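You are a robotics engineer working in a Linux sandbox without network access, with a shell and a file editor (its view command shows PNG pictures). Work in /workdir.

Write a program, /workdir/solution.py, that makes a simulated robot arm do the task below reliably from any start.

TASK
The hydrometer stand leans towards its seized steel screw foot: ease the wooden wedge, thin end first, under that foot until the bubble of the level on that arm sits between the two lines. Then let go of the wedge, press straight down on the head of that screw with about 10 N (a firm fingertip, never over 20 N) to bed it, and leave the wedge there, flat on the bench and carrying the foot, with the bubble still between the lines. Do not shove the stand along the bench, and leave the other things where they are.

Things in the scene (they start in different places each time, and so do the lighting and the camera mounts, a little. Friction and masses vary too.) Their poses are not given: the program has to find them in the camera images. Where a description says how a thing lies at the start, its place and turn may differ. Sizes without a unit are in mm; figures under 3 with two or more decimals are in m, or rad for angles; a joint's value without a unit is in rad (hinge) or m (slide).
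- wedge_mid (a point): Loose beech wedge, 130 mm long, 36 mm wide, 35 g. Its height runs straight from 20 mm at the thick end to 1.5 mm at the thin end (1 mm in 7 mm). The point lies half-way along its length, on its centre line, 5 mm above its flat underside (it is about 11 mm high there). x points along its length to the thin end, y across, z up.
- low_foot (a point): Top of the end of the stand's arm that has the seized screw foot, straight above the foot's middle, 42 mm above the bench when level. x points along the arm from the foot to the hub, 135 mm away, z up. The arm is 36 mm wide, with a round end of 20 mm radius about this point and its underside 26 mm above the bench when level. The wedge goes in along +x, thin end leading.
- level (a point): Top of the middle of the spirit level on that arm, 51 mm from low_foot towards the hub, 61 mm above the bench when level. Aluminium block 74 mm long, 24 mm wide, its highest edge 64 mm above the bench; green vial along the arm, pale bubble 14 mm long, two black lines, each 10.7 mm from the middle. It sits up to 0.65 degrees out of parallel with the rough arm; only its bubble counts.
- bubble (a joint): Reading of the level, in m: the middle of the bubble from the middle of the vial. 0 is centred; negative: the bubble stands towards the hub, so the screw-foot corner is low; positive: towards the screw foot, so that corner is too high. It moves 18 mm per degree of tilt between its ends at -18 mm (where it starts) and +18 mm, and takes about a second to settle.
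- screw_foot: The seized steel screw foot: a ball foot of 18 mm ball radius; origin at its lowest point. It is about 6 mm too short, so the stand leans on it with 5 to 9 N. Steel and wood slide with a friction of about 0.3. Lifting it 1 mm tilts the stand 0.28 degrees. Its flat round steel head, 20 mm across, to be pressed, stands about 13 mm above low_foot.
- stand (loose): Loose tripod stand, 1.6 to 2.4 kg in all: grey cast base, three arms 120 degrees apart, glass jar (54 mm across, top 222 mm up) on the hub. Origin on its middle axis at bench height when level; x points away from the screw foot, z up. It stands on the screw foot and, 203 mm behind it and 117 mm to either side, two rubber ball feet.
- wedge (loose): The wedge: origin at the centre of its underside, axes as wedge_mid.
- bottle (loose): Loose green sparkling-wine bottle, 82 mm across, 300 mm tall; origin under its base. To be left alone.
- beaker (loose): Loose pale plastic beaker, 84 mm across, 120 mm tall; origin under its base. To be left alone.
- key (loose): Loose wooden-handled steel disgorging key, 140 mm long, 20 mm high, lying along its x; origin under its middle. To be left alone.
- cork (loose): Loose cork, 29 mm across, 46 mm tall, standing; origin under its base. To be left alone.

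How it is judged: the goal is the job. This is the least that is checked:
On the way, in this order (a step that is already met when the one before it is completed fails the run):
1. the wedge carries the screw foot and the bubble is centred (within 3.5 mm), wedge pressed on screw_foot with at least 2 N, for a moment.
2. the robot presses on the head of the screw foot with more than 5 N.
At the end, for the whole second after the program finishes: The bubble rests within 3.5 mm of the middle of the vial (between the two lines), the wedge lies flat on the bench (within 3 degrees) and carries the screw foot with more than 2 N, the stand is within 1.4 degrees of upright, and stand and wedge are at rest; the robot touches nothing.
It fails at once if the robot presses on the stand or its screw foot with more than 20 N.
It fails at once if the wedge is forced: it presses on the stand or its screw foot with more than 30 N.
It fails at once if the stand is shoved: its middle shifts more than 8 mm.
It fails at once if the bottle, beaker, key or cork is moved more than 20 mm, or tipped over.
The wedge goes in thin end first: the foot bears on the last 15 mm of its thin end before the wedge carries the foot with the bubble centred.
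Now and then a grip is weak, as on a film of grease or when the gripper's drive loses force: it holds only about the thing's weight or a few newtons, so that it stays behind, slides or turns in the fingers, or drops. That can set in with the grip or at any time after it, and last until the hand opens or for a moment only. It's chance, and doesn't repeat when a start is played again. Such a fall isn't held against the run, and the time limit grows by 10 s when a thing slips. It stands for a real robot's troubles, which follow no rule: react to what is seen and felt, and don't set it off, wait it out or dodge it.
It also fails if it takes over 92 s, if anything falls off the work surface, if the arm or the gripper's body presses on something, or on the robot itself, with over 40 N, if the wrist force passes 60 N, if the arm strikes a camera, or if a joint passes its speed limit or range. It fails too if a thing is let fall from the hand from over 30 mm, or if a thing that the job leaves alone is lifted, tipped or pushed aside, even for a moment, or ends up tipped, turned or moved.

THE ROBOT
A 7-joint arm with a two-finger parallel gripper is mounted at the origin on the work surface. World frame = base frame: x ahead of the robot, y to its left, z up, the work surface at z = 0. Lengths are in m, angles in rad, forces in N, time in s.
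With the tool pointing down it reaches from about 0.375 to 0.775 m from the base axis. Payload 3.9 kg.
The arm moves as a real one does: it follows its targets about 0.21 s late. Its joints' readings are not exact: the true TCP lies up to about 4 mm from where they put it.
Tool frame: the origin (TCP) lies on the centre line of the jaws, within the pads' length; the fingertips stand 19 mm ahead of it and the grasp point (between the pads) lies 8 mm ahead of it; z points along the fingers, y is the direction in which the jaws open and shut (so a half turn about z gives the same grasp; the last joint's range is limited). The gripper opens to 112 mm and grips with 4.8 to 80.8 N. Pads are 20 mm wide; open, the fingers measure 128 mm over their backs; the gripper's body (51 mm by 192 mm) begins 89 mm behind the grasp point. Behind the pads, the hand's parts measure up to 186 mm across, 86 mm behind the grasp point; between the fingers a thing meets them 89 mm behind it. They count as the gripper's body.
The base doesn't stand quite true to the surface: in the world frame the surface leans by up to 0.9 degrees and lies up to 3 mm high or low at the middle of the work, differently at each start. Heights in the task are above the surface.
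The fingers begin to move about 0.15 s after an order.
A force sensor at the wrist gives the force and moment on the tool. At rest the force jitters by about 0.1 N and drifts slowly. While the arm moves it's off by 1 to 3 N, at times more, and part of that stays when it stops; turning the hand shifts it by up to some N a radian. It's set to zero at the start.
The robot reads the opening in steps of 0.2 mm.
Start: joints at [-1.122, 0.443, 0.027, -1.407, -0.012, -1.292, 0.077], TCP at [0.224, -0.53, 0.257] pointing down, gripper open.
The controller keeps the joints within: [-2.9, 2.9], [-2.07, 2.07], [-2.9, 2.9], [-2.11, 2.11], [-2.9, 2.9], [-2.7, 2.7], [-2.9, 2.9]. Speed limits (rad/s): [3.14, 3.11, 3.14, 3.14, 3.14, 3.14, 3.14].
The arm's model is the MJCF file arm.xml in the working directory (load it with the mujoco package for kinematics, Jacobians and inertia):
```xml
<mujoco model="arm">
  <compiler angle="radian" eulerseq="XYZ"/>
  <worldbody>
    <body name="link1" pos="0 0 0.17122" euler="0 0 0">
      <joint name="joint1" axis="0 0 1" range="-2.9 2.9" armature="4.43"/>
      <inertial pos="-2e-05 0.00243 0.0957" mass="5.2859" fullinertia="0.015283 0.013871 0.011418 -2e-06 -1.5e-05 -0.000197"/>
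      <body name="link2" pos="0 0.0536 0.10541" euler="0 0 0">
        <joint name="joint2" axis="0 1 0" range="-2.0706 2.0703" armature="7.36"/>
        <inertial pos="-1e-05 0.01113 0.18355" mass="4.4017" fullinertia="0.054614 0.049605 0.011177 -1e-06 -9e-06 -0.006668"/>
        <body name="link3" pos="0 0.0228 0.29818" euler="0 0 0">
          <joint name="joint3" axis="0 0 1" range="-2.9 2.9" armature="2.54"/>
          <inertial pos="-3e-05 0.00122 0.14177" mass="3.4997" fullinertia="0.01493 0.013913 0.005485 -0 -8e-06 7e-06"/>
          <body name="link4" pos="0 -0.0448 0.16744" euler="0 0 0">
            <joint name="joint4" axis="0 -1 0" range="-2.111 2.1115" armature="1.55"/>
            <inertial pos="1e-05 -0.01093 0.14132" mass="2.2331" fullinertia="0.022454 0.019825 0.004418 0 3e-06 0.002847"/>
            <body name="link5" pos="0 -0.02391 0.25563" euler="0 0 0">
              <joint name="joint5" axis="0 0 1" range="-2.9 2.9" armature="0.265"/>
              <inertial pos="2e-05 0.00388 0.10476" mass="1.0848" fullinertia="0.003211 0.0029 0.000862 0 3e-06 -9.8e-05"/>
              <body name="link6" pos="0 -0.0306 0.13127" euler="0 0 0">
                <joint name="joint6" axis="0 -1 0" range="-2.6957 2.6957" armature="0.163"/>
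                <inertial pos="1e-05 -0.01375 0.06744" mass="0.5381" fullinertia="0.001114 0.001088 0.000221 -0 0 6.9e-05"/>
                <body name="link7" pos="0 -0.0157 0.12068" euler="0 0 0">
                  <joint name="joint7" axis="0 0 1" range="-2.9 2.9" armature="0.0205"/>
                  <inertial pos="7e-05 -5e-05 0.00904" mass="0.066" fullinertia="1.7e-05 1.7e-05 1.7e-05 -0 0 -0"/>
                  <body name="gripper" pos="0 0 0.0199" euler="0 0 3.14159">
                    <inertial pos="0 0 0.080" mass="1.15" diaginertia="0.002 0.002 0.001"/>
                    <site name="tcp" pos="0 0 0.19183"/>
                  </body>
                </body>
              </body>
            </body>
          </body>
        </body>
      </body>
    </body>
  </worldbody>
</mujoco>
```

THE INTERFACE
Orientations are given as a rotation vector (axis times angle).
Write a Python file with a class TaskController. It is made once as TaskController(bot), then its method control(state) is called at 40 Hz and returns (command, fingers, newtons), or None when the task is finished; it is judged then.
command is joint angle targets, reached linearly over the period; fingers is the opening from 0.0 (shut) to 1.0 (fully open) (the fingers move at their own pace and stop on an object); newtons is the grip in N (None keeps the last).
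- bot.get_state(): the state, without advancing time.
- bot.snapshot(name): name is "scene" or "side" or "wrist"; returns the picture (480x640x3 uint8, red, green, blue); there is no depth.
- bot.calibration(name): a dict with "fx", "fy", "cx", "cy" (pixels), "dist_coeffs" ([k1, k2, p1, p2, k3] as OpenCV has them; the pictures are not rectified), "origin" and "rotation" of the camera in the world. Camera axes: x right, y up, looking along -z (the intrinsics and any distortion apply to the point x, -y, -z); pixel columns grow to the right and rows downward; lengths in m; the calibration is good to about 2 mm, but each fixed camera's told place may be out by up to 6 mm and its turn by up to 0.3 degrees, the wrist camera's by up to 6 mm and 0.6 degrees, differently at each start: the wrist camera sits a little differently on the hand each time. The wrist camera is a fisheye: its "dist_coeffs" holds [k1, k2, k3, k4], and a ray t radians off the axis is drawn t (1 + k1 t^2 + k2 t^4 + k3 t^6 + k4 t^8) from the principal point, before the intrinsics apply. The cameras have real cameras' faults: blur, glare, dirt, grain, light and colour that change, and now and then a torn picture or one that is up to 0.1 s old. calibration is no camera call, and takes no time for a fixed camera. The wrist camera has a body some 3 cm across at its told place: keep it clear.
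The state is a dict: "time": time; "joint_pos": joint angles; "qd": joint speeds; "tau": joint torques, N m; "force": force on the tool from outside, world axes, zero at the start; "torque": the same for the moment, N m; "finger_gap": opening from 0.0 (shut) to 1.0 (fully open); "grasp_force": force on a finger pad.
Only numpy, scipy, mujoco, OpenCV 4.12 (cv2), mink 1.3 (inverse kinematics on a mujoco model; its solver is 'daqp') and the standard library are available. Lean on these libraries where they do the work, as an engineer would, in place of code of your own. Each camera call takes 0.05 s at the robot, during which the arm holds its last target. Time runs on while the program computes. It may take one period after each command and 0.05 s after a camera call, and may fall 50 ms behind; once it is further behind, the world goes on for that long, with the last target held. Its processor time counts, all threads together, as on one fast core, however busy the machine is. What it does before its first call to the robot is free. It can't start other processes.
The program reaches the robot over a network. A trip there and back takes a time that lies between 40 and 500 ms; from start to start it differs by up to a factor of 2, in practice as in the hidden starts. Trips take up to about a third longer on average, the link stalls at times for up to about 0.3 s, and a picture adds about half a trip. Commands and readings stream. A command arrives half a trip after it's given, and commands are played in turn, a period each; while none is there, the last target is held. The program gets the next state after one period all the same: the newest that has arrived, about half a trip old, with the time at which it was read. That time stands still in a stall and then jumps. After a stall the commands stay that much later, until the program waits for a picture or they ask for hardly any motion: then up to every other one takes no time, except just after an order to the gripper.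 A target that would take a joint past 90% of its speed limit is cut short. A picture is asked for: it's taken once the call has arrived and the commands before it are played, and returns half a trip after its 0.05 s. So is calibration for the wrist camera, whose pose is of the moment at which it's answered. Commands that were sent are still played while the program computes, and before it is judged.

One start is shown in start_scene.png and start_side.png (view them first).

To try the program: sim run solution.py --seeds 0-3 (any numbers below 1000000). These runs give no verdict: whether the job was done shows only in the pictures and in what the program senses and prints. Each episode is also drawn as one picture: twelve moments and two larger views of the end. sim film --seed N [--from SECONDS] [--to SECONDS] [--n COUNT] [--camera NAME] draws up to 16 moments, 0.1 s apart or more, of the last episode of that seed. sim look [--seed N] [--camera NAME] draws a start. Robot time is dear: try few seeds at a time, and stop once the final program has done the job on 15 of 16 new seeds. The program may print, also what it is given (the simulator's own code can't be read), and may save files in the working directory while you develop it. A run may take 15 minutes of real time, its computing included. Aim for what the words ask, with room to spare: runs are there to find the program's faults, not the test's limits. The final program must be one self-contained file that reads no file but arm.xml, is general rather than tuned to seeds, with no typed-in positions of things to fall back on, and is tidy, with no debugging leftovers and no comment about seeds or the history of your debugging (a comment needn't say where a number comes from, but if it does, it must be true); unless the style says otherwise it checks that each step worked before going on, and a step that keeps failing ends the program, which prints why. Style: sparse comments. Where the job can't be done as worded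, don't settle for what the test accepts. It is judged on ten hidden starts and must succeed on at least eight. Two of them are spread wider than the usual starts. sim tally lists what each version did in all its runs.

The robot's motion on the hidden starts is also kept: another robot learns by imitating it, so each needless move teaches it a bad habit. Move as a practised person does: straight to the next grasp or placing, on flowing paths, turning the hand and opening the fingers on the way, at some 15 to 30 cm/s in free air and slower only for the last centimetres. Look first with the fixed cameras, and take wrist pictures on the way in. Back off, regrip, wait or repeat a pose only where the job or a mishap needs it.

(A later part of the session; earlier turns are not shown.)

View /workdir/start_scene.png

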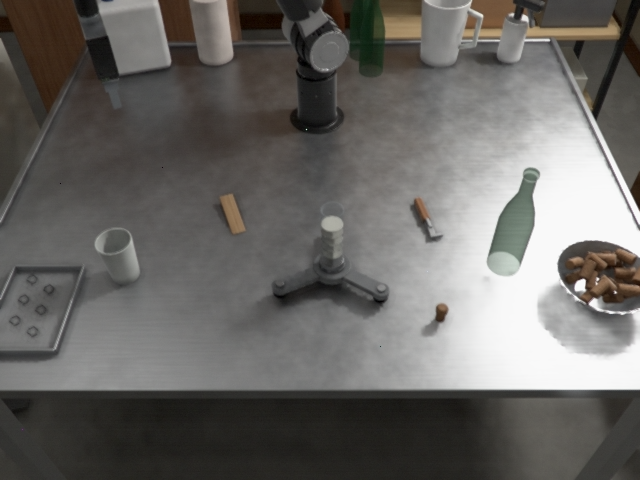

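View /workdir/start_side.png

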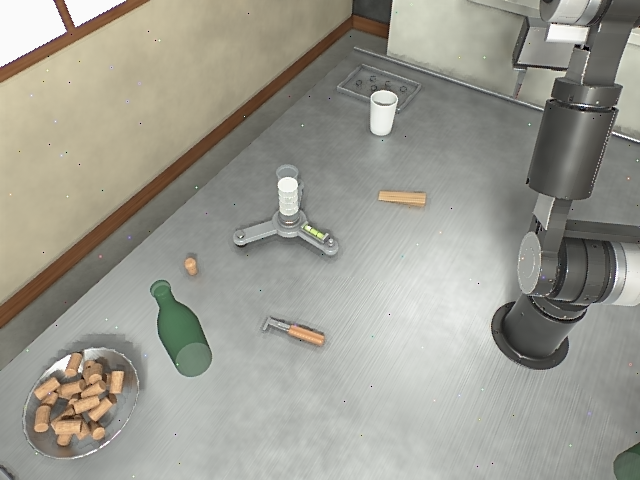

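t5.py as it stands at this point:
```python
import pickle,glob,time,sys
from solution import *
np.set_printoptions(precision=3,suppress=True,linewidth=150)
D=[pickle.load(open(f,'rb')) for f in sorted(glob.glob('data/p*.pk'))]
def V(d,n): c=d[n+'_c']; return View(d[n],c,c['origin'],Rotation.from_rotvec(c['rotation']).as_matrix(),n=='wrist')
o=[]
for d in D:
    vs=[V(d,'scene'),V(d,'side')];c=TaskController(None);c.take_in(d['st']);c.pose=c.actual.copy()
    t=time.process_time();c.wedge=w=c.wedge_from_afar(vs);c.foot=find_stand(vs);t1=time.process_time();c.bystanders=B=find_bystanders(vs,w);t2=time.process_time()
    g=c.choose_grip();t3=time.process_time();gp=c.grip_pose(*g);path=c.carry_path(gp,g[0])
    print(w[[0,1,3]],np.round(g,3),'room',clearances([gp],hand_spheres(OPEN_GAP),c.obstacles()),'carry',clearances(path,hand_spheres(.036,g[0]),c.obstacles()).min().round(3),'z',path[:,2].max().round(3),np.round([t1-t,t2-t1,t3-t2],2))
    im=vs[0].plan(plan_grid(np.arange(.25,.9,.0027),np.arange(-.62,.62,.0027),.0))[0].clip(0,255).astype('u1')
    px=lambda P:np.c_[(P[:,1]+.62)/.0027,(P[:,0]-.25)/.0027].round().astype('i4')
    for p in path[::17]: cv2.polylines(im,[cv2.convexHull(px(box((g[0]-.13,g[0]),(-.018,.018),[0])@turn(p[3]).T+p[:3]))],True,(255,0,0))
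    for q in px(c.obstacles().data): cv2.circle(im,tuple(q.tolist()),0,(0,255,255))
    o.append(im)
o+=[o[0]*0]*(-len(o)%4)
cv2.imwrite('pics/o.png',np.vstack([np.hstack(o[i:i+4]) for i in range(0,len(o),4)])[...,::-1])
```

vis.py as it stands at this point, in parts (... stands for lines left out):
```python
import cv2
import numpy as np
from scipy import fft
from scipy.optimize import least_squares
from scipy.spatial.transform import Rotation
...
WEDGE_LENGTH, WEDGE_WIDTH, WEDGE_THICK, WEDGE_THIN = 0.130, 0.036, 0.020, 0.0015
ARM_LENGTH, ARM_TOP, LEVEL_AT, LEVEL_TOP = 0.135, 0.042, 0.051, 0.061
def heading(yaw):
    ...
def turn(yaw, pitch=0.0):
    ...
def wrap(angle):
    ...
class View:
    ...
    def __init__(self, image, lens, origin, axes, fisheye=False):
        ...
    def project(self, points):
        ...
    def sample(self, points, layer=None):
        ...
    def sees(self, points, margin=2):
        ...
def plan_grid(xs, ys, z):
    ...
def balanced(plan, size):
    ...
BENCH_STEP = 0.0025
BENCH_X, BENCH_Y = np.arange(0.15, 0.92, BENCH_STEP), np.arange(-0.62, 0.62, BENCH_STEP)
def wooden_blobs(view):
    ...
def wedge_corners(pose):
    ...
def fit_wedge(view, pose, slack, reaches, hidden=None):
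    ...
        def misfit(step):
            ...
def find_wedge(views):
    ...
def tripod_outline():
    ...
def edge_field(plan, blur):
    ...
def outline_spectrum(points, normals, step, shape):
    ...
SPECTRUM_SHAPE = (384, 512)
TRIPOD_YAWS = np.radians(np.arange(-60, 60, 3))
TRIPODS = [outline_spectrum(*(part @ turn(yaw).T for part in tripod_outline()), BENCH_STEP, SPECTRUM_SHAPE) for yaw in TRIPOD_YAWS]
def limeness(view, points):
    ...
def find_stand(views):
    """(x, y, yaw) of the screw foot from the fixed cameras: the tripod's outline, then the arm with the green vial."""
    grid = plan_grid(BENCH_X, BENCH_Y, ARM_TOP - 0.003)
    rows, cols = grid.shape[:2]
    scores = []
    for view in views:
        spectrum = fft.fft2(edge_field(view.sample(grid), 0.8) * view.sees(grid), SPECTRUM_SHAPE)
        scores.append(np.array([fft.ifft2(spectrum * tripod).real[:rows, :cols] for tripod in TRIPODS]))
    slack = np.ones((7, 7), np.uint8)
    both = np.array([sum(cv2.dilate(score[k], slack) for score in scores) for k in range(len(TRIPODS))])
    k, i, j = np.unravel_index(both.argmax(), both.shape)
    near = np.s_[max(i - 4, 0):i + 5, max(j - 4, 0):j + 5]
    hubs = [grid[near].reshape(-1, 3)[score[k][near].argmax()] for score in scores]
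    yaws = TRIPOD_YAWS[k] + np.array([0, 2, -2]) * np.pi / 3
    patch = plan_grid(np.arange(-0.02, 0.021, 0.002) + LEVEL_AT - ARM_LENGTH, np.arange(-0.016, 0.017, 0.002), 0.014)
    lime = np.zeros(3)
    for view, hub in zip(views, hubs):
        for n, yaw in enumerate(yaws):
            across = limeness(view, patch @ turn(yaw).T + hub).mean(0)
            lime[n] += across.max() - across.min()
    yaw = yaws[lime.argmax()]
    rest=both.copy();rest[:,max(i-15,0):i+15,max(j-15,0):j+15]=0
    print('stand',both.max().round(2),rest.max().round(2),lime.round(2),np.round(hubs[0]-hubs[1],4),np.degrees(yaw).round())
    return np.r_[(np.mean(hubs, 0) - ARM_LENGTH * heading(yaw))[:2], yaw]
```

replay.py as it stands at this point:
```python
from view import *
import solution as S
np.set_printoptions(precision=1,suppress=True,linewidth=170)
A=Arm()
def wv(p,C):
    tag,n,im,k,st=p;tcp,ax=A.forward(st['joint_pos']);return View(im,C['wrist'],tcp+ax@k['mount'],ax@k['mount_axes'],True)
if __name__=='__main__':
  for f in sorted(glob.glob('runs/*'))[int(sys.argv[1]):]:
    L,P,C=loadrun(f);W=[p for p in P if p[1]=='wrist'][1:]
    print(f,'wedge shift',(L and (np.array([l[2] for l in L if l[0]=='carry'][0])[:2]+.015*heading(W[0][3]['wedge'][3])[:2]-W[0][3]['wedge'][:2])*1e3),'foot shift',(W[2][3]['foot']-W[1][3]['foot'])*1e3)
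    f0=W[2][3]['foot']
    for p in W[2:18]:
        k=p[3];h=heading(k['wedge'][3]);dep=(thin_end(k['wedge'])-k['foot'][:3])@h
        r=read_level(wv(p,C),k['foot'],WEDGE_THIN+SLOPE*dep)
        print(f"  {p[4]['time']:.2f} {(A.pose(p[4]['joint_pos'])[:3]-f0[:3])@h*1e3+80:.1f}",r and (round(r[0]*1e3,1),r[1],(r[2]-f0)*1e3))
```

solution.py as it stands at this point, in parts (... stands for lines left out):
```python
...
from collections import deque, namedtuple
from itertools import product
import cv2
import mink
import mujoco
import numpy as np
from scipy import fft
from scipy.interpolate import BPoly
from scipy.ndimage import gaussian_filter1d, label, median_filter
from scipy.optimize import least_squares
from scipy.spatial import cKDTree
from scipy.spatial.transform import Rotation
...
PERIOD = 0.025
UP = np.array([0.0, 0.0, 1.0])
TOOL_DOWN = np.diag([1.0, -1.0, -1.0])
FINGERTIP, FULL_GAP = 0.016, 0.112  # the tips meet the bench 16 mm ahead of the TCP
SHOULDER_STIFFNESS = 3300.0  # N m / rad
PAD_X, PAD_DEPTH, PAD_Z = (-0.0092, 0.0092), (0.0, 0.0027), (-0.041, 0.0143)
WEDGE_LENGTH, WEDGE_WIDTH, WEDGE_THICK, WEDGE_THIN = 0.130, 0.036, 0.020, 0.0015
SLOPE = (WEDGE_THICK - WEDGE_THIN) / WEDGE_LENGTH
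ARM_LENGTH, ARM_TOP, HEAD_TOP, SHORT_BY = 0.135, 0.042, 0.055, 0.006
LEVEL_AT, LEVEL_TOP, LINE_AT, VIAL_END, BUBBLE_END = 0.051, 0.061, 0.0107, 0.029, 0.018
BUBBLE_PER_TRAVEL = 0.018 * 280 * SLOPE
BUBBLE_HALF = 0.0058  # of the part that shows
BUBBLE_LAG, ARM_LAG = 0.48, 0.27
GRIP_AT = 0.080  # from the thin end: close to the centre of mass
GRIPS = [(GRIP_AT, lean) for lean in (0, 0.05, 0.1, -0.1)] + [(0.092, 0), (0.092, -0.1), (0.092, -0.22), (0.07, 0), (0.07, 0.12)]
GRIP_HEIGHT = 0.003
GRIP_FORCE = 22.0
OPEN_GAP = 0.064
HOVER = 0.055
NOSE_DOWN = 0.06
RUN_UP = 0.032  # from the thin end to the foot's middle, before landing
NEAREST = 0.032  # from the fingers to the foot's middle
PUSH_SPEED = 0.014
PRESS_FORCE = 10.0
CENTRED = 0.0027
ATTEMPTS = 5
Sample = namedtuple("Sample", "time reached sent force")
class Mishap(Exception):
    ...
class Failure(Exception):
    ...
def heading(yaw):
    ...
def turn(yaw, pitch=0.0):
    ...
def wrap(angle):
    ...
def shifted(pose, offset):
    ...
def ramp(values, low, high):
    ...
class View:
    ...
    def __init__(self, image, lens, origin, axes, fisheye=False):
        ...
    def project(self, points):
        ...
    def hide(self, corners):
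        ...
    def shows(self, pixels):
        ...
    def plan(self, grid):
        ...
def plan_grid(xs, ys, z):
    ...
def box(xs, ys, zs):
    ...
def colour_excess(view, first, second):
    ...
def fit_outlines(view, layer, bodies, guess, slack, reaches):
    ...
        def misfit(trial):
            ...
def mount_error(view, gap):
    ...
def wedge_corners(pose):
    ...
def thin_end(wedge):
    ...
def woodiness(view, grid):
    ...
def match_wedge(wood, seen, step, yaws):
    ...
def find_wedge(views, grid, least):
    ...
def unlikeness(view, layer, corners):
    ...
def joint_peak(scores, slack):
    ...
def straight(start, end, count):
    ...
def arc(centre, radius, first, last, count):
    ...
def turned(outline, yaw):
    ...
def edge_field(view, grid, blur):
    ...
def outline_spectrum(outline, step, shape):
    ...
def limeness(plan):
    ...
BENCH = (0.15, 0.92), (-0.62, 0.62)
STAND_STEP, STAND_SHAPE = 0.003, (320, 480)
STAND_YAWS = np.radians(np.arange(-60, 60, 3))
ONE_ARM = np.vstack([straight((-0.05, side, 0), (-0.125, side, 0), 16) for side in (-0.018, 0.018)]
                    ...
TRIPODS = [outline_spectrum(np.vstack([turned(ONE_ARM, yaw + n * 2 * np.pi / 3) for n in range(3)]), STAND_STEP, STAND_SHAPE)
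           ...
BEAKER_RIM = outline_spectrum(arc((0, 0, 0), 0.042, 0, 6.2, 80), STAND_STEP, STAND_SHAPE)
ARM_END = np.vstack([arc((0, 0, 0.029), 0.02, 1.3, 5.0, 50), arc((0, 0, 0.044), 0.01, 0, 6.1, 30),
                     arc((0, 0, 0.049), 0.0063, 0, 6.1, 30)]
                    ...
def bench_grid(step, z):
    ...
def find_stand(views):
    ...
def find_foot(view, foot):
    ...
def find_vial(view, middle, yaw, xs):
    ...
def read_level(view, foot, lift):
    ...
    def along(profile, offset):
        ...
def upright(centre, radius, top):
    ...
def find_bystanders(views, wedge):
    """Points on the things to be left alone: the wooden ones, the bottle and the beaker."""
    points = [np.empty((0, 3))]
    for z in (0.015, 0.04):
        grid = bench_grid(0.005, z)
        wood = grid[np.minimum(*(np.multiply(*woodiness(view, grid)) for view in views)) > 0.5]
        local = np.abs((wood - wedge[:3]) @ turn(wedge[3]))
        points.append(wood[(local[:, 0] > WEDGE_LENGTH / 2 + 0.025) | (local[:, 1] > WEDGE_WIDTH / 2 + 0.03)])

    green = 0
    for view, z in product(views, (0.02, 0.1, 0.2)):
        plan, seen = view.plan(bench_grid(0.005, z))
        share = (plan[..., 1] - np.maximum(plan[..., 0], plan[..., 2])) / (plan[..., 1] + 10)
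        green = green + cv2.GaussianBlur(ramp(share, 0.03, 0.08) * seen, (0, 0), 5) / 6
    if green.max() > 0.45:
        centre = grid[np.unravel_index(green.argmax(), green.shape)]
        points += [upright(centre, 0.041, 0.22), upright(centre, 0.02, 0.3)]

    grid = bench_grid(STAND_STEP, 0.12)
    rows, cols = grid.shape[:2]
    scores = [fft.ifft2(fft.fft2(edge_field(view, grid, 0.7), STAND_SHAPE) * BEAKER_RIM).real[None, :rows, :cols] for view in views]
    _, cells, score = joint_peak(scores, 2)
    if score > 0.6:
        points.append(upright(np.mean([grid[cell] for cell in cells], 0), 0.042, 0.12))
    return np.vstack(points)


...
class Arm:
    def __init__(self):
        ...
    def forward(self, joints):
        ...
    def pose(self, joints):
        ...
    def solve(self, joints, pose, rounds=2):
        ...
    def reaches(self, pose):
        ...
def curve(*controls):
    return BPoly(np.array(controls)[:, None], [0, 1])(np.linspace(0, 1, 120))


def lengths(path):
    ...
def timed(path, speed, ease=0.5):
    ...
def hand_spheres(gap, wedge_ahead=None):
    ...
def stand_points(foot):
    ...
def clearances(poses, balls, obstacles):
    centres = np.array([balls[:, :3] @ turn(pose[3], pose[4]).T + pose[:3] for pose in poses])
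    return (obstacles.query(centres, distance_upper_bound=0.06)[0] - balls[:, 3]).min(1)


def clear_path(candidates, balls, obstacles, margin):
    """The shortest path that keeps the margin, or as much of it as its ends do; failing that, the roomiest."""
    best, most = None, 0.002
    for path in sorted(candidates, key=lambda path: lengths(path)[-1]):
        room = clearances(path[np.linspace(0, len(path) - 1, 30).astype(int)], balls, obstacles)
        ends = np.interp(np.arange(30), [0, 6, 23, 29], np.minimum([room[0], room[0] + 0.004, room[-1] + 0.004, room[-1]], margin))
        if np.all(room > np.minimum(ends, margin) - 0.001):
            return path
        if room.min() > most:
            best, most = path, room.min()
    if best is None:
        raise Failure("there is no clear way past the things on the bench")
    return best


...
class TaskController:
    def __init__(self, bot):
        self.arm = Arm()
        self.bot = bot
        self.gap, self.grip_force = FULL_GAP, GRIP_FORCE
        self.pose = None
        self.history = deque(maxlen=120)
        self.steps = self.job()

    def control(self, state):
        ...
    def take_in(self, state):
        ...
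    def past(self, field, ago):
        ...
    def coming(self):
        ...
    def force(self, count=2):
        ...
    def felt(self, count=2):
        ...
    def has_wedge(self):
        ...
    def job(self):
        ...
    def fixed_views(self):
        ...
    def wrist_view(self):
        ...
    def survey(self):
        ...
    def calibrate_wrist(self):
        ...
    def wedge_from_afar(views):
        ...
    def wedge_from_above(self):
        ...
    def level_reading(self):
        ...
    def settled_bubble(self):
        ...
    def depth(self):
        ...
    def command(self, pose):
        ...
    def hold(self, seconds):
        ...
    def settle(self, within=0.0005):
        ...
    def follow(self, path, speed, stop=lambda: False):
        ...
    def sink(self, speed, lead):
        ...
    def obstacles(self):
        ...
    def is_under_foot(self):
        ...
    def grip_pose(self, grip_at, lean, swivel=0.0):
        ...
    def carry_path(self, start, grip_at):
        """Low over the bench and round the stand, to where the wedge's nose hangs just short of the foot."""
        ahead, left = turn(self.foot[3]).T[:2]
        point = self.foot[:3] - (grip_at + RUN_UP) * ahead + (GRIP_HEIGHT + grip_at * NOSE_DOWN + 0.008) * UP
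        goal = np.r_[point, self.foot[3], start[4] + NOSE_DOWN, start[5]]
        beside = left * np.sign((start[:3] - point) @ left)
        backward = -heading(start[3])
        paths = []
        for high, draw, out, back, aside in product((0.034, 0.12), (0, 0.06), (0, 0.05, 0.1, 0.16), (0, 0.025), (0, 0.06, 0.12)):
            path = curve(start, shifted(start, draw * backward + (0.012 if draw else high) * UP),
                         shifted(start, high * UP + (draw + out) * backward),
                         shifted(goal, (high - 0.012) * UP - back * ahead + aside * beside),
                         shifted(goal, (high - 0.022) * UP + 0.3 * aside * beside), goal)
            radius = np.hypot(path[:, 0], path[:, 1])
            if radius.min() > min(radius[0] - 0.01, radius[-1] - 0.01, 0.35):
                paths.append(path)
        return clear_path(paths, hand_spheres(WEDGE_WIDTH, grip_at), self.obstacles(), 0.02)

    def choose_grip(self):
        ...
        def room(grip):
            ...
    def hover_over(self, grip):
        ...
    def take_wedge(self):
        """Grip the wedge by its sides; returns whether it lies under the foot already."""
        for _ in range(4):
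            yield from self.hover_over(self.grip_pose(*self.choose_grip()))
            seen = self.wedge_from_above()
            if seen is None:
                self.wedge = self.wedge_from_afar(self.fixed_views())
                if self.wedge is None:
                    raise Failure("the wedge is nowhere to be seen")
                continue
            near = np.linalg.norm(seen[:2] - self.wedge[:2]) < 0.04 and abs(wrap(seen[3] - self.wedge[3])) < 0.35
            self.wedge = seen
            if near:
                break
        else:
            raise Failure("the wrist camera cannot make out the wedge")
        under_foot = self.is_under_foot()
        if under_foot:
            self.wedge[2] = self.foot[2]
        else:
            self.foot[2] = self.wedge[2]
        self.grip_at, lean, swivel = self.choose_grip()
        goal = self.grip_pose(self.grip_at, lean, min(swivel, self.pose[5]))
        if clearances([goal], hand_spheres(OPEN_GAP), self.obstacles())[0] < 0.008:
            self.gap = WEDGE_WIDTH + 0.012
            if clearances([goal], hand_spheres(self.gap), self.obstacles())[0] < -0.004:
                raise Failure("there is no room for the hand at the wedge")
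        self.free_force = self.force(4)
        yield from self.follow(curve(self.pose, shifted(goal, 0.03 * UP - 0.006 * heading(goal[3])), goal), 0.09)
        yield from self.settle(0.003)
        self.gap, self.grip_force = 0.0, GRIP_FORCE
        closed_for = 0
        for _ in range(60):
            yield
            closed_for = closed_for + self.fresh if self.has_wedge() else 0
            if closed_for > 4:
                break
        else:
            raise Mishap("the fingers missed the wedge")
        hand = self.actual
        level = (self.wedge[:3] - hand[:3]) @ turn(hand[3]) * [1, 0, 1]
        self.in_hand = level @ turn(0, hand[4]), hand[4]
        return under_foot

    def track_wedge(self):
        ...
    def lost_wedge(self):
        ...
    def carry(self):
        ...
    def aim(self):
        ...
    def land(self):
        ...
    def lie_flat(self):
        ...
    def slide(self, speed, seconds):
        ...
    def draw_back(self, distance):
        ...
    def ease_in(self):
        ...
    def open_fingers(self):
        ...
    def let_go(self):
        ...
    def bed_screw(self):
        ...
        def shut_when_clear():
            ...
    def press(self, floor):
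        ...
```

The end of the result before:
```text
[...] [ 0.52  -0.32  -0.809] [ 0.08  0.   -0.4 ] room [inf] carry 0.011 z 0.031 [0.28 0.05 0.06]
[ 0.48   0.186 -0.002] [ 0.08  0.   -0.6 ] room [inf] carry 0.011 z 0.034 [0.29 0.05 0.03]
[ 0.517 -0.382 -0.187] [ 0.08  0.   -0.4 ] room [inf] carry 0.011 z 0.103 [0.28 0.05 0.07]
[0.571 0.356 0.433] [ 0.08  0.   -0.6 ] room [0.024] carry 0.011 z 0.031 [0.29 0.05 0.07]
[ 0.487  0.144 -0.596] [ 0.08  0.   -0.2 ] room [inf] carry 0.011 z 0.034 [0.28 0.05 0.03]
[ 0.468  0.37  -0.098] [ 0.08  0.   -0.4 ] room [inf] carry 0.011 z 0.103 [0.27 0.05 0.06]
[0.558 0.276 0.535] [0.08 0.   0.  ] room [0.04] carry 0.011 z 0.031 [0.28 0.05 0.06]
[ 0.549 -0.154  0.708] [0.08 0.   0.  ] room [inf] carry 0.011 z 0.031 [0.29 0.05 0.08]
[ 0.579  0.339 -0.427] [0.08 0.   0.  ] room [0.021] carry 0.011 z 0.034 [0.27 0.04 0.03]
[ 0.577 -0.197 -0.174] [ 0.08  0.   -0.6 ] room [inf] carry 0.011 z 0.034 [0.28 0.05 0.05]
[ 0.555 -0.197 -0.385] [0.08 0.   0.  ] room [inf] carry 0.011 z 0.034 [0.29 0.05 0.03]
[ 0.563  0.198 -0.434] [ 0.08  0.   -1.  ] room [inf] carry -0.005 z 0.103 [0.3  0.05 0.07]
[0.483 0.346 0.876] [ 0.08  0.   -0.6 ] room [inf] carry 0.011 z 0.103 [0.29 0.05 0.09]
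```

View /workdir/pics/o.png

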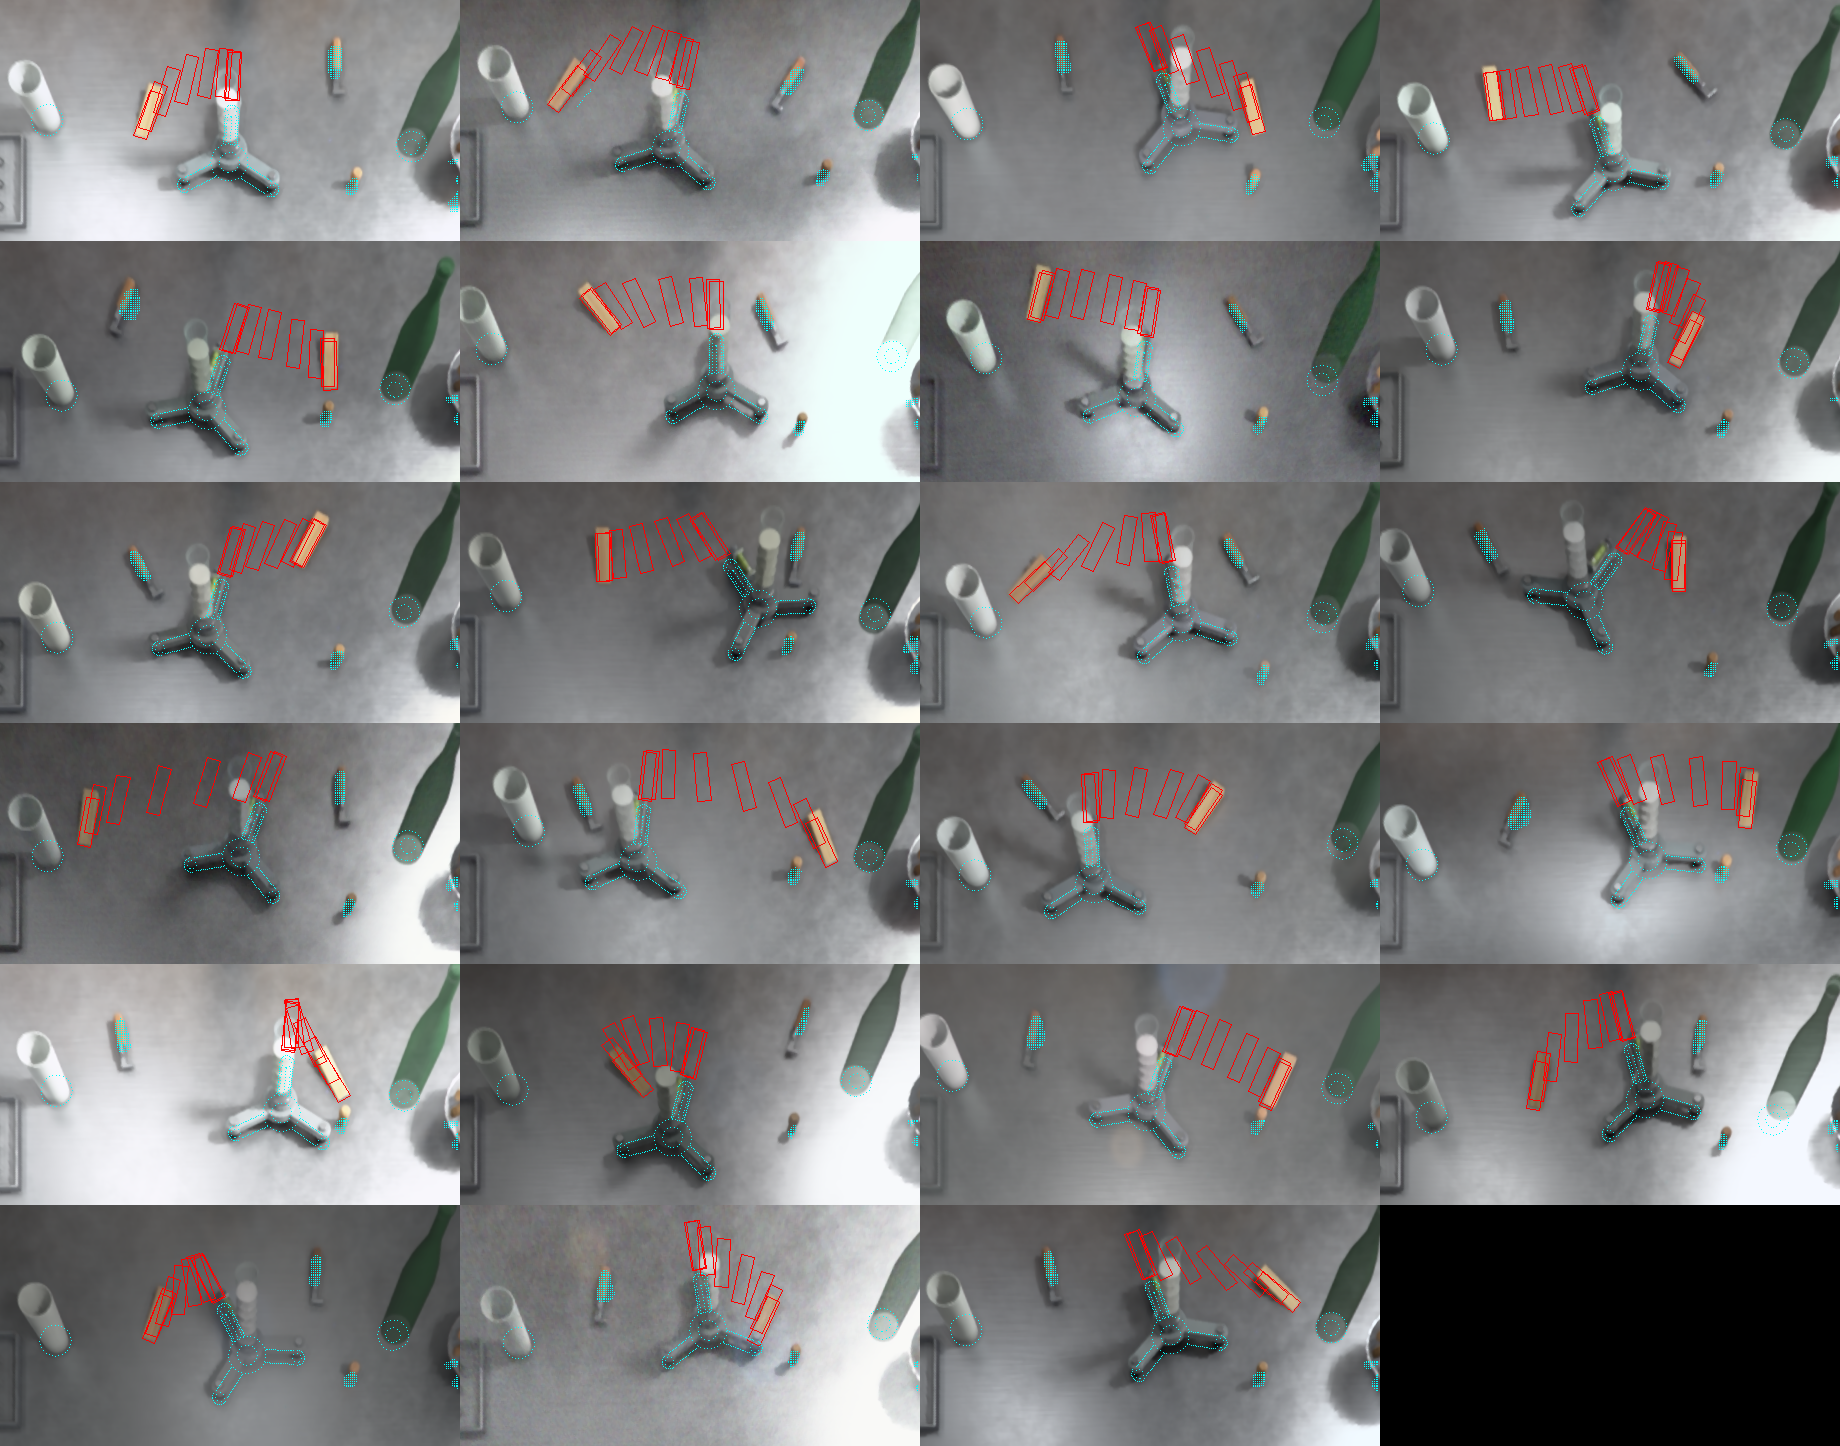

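```bash
cd /workdir; python - <<'E'
s=open('solution.py').read()
def rep(a,b):
    global s
    assert s.count(a)==1,a
    s=s.replace(a,b)
rep('''    for z in (0.015, 0.04):
        grid = bench_grid(0.005, z)
        wood = grid[np.minimum(*(np.multiply(*woodiness(view, grid)) for view in views)) > 0.5]
        local = np.abs((wood - wedge[:3]) @ turn(wedge[3]))
        points.append(wood[(local[:, 0] > WEDGE_LENGTH / 2 + 0.025) | (local[:, 1] > WEDGE_WIDTH / 2 + 0.03)])
''','''    for view in views:
        view.hide(box((-0.082, 0.078), (-0.036, 0.036), (0, WEDGE_THICK)) @ turn(wedge[3]).T + wedge[:3])
    for z in (0.015, 0.04):
        grid = bench_grid(0.005, z)
        points.append(grid[np.minimum(*(np.multiply(*woodiness(view, grid)) for view in views)) > 0.5])
''')
rep('''    """The shortest path that keeps the margin, or as much of it as its ends do; failing that, the roomiest."""
    best, most = None, 0.002
    for path in sorted(candidates, key=lambda path: lengths(path)[-1]):
        room = clearances(path[np.linspace(0, len(path) - 1, 30).astype(int)], balls, obstacles)
        ends = np.interp(np.arange(30), [0, 6, 23, 29], np.minimum([room[0], room[0] + 0.004, room[-1] + 0.004, room[-1]], margin))
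        if np.all(room > np.minimum(ends, margin) - 0.001):
            return path
''','''    """The lowest, shortest path that keeps the margin, or as much of it as its ends do; failing that, the roomiest."""
    best, most = None, 0.0
    for path in sorted(candidates, key=lambda path: lengths(path)[-1] + 3 * path[:, 2].max()):
        room = clearances(path[::3], balls, obstacles)
        distance = lengths(path[::3])
        wanted = np.minimum(room[0] + 0.08 * distance, room[-1] + 0.08 * (distance[-1] - distance))
        if np.all(room > np.minimum(wanted, margin) - 0.002):
            return path
''')
rep("np.linspace(0, 1, 120)","np.linspace(0, 1, 121)")
rep("    return (obstacles.query(centres, distance_upper_bound=0.06)[0] - balls[:, 3]).min(1)","    return np.minimum((obstacles.query(centres, distance_upper_bound=0.06)[0] - balls[:, 3]).min(1), 0.04)")
rep("radius[-1] - 0.01, 0.35)","radius[-1] - 0.01, 0.34)")
rep("(0.012 if draw else high)","(0.008 if draw else high)")
rep("self.obstacles(), 0.02)","self.obstacles(), 0.018)")
rep('''            self.wedge = seen
            if near:
                break
''','''            if near and not self.aligned:
                # The fixed cameras are out by much the same for everything on the bench.
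                error = (seen[:3] - self.wedge[:3]) * [0.8, 0.5, 0]
                self.foot, self.bystanders = shifted(self.foot, error), self.bystanders + error
            self.wedge, self.aligned = seen, True
            if near:
                break
''')
rep("        self.pose = None\n","        self.pose = None\n        self.aligned = False\n")
open('solution.py','w').write(s)
E
python t5.py | cut -c1-150
cat > t6.py <<'E'
from replay import *
rng=np.random.default_rng(0)
def spoil(im,at,mode):
    im=im.astype('f4');y,x=np.mgrid[:480,:640]
    if mode==1:
        c=at+rng.normal(0,25,2);a=.85*np.exp(-((x-c[0])**2+(y-c[1])**2)/(2*rng.uniform(25,50)**2))[...,None]
        im=im*(1-a)+a*np.median(im.reshape(-1,3),0)*1.2
    if mode==2: im=im*.45*[1.1,1,.85]+rng.normal(0,5,im.shape)
    if mode==3: im=cv2.GaussianBlur(im,(0,0),2)*1.6*[.9,1,1.1]
    return im.clip(0,255).astype('u1')
E={m:[] for m in range(4)};F={m:[] for m in range(4)}
for f in sorted(glob.glob('runs/*')):
    L,P,C=loadrun(f);W=[p for p in P if p[1]=='wrist' and p[2].shape[0]>1][1:]
    if 'carry' not in [l[0] for l in L]: continue
    print(f[-12:],'wedge shift',(np.array([l[2] for l in L if l[0]=='carry'][0])[:2]+.015*heading(W[0][3]['wedge'][3])[:2]-W[0][3]['wedge'][:2])*1e3,'foot shift',(W[2][3]['foot']-W[1][3]['foot'])[:2]*1e3)
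    p=W[1];f0=find_foot(wv(p,C),p[3]['foot'])
    for m in (1,1,1,2,3):
        q=list(p);q[2]=spoil(p[2],wv(p,C).project(f0[:3]+.05*UP),m);r=find_foot(wv(q,C),p[3]['foot']);F[m].append(np.nan if r is None else np.linalg.norm(r-f0)*1e3)
    line=[]
    for p in W[2:16]:
        k=p[3];dep=(thin_end(k['wedge'])-k['foot'][:3])@heading(k['wedge'][3]);lift=WEDGE_THIN+SLOPE*dep
        v=wv(p,C);r0=read_level(v,k['foot'],lift);line.append('x' if r0 is None else f"{'' if r0[1] else '<'}{r0[0]*1e3:.1f}")
        if r0 is None: continue
        for m in (1,2,3):
            q=list(p);q[2]=spoil(p[2],v.project(k['foot'][:3]+.051*heading(k['foot'][3])+.06*UP),m);r=read_level(wv(q,C),k['foot'],lift)
            E[m].append((np.nan,np.nan) if r is None else ((r[0]-r0[0])*1e3,np.linalg.norm(r[2][:2]-r0[2][:2])*1e3))
    print('   ',' '.join(line))
for m in (1,2,3):
    e=np.array(E[m]);print(m,len(e),'none',np.isnan(e[:,0]).sum(),'worst',np.sort(np.nan_to_num(np.abs(e[:,0])))[-8:],'foot',np.sort(np.nan_to_num(e[:,1]))[-5:],'| aim',np.array(F[m]))
E
python t6.py
```

View /workdir/pics/o.png

```text
[ 0.559 -0.221 -0.348] [0.08 0.   0.  ] room [0.04] carry 0.011 z 0.031 [0.36 0.05 0.03]
[ 0.489 -0.33  -0.656] [ 0.08  0.   -0.2 ] room [0.04] carry 0.011 z 0.031 [0.3  0.05 0.02]
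[0.545 0.276 0.284] [ 0.08  0.   -0.8 ] room [0.04] carry 0.011 z 0.031 [0.28 0.05 0.06]
[ 0.509 -0.315  0.126] [0.08 0.   0.  ] room [0.04] carry 0.011 z 0.034 [0.3  0.05 0.02]
[0.586 0.27  0.016] [0.08 0.   0.  ] room [0.04] carry 0.011 z 0.031 [0.29 0.05 0.03]
[ 0.441 -0.242  0.692] [ 0.08  0.   -0.2 ] room [0.04] carry 0.011 z 0.034 [0.31 0.05 0.02]
[ 0.401 -0.298 -0.26 ] [ 0.08  0.   -0.2 ] room [0.04] carry 0.011 z 0.034 [0.32 0.06 0.03]
[ 0.527  0.202 -0.48 ] [ 0.08  0.   -0.4 ] room [0.033] carry 0.011 z 0.031 [0.31 0.05 0.04]
[ 0.413  0.213 -0.501] [0.08 0.   0.  ] room [0.04] carry 0.011 z 0.034 [0.31 0.05 0.02]
[ 0.453 -0.236  0.016] [ 0.08  0.   -0.4 ] room [0.04] carry 0.011 z 0.034 [0.3  0.06 0.02]
[ 0.52  -0.32  -0.809] [ 0.08  0.   -0.4 ] room [0.04] carry 0.011 z 0.031 [0.3  0.05 0.02]
[ 0.48   0.186 -0.002] [ 0.08  0.   -0.6 ] room [0.04] carry 0.011 z 0.031 [0.29 0.05 0.02]
[ 0.517 -0.382 -0.187] [ 0.08  0.   -0.8 ] room [0.04] carry 0.01 z 0.031 [0.3  0.05 0.07]
[0.571 0.356 0.433] [ 0.08  0.   -0.4 ] room [0.024] carry 0.011 z 0.031 [0.31 0.05 0.03]
[ 0.487  0.144 -0.596] [0.08 0.   0.  ] room [0.04] carry 0.011 z 0.034 [0.29 0.05 0.02]
[ 0.468  0.37  -0.098] [ 0.08  0.   -0.6 ] room [0.04] carry 0.01 z 0.031 [0.29 0.05 0.04]
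[0.558 0.276 0.535] [0.08 0.   0.  ] room [0.04] carry 0.011 z 0.031 [0.3  0.05 0.03]
[ 0.549 -0.154  0.708] [0.08 0.   0.  ] room [0.04] carry 0.011 z 0.034 [0.31 0.05 0.03]
[ 0.579  0.339 -0.427] [0.08 0.   0.  ] room [0.021] carry 0.011 z 0.034 [0.31 0.06 0.03]
[ 0.577 -0.197 -0.174] [ 0.08  0.   -0.6 ] room [0.04] carry 0.011 z 0.031 [0.31 0.05 0.02]
[ 0.555 -0.197 -0.385] [0.08 0.   0.  ] room [0.04] carry 0.011 z 0.031 [0.29 0.05 0.02]
[ 0.563  0.198 -0.434] [ 0.08  0.   -1.  ] room [0.04] carry -0.005 z 0.031 [0.32 0.05 0.06]
[0.483 0.346 0.876] [ 0.08  0.   -0.8 ] room [0.04] carry 0.01 z 0.031 [0.32 0.05 0.04]
270280654.pk wedge shift [10.6 -3.5] foot shift [ 12.  -11.4]
    <-0.8 <-4.2 <-4.4 <-5.1 <-5.9 <-6.9 <-8.7 -11.5 -10.0 -6.2 -3.1 -2.4 -2.0 -1.9
288050727.pk wedge shift [-0.7  3.3] foot shift [-1.2 -9. ]
    <-3.6 <-6.0 <-7.2 <-9.7 <-12.7 -16.4 -14.8 -10.7 -7.7 -5.4 -2.3 -1.0 -0.7 -0.7
297006963.pk wedge shift [-2.7 -7.2] foot shift [-3.6 -4.2]
    <-4.6 <-7.2 <-8.8 <-11.7 -14.7 -11.8 -9.1 -6.5 -3.8 -2.4 -1.8 -1.6 -1.6 -1.7
304353189.pk wedge shift [-5.3  0.1] foot shift [ 0.  -1.8]
    <1.3 <-2.1 <-2.1 <-2.0 <-2.0 <-2.0 <-2.1 <-2.0 <-2.0 <-2.0 <-2.0 <-2.0 <-2.1 <-2.0
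542451937.pk wedge shift [ 8.9 -2.9] foot shift [  6.  -11.4]
    <-7.9 -8.4 -3.6 -0.6 0.5 0.8 0.8 0.4 0.6
580825285.pk wedge shift [-1.   0.1] foot shift [-7.2  4.2]
    <-6.8 <-11.3 -12.0 -10.7 -7.0 -4.2 -0.5 0.6 0.6 0.3 0.4
620239423.pk wedge shift [0.3 4.8] foot shift [1.8 0.6]
    <-4.4 <-7.3 <-9.3 <-14.0 -12.9 -8.4 -4.5 -0.9 0.6 1.3 1.2 0.8 1.0
621390874.pk wedge shift [9.5 2.1] foot shift [13.2 -3. ]
    <-8.2 <-12.9 -16.1 -13.4 -9.1 -6.4 -3.0 -1.0 0.1 0.3 0.3 -0.0 0.2
1 102 none 0 worst [0.3 0.3 0.3 0.4 0.5 0.7 0.7 7. ] foot [0.7 0.8 0.9 0.9 0.9] | aim [0.  0.  0.  0.6 0.6 0.8 0.  0.  0.  0.6 0.6 0.6 0.  0.6 0.6 0.  0.  0.  0.8 0.6 0.6 0.  0.  0. ]
2 102 none 0 worst [0.3 0.3 0.4 0.4 0.5 0.5 0.5 0.7] foot [0.6 0.6 0.7 0.7 0.8] | aim [0.  0.8 0.  0.  0.6 0.  0.  0. ]
3 102 none 0 worst [0.2 0.3 0.3 0.3 0.3 0.3 0.4 0.5] foot [0.5 0.5 0.5 0.5 0.7] | aim [0.  0.8 0.6 0.6 0.6 0.  0.6 0. ]
```

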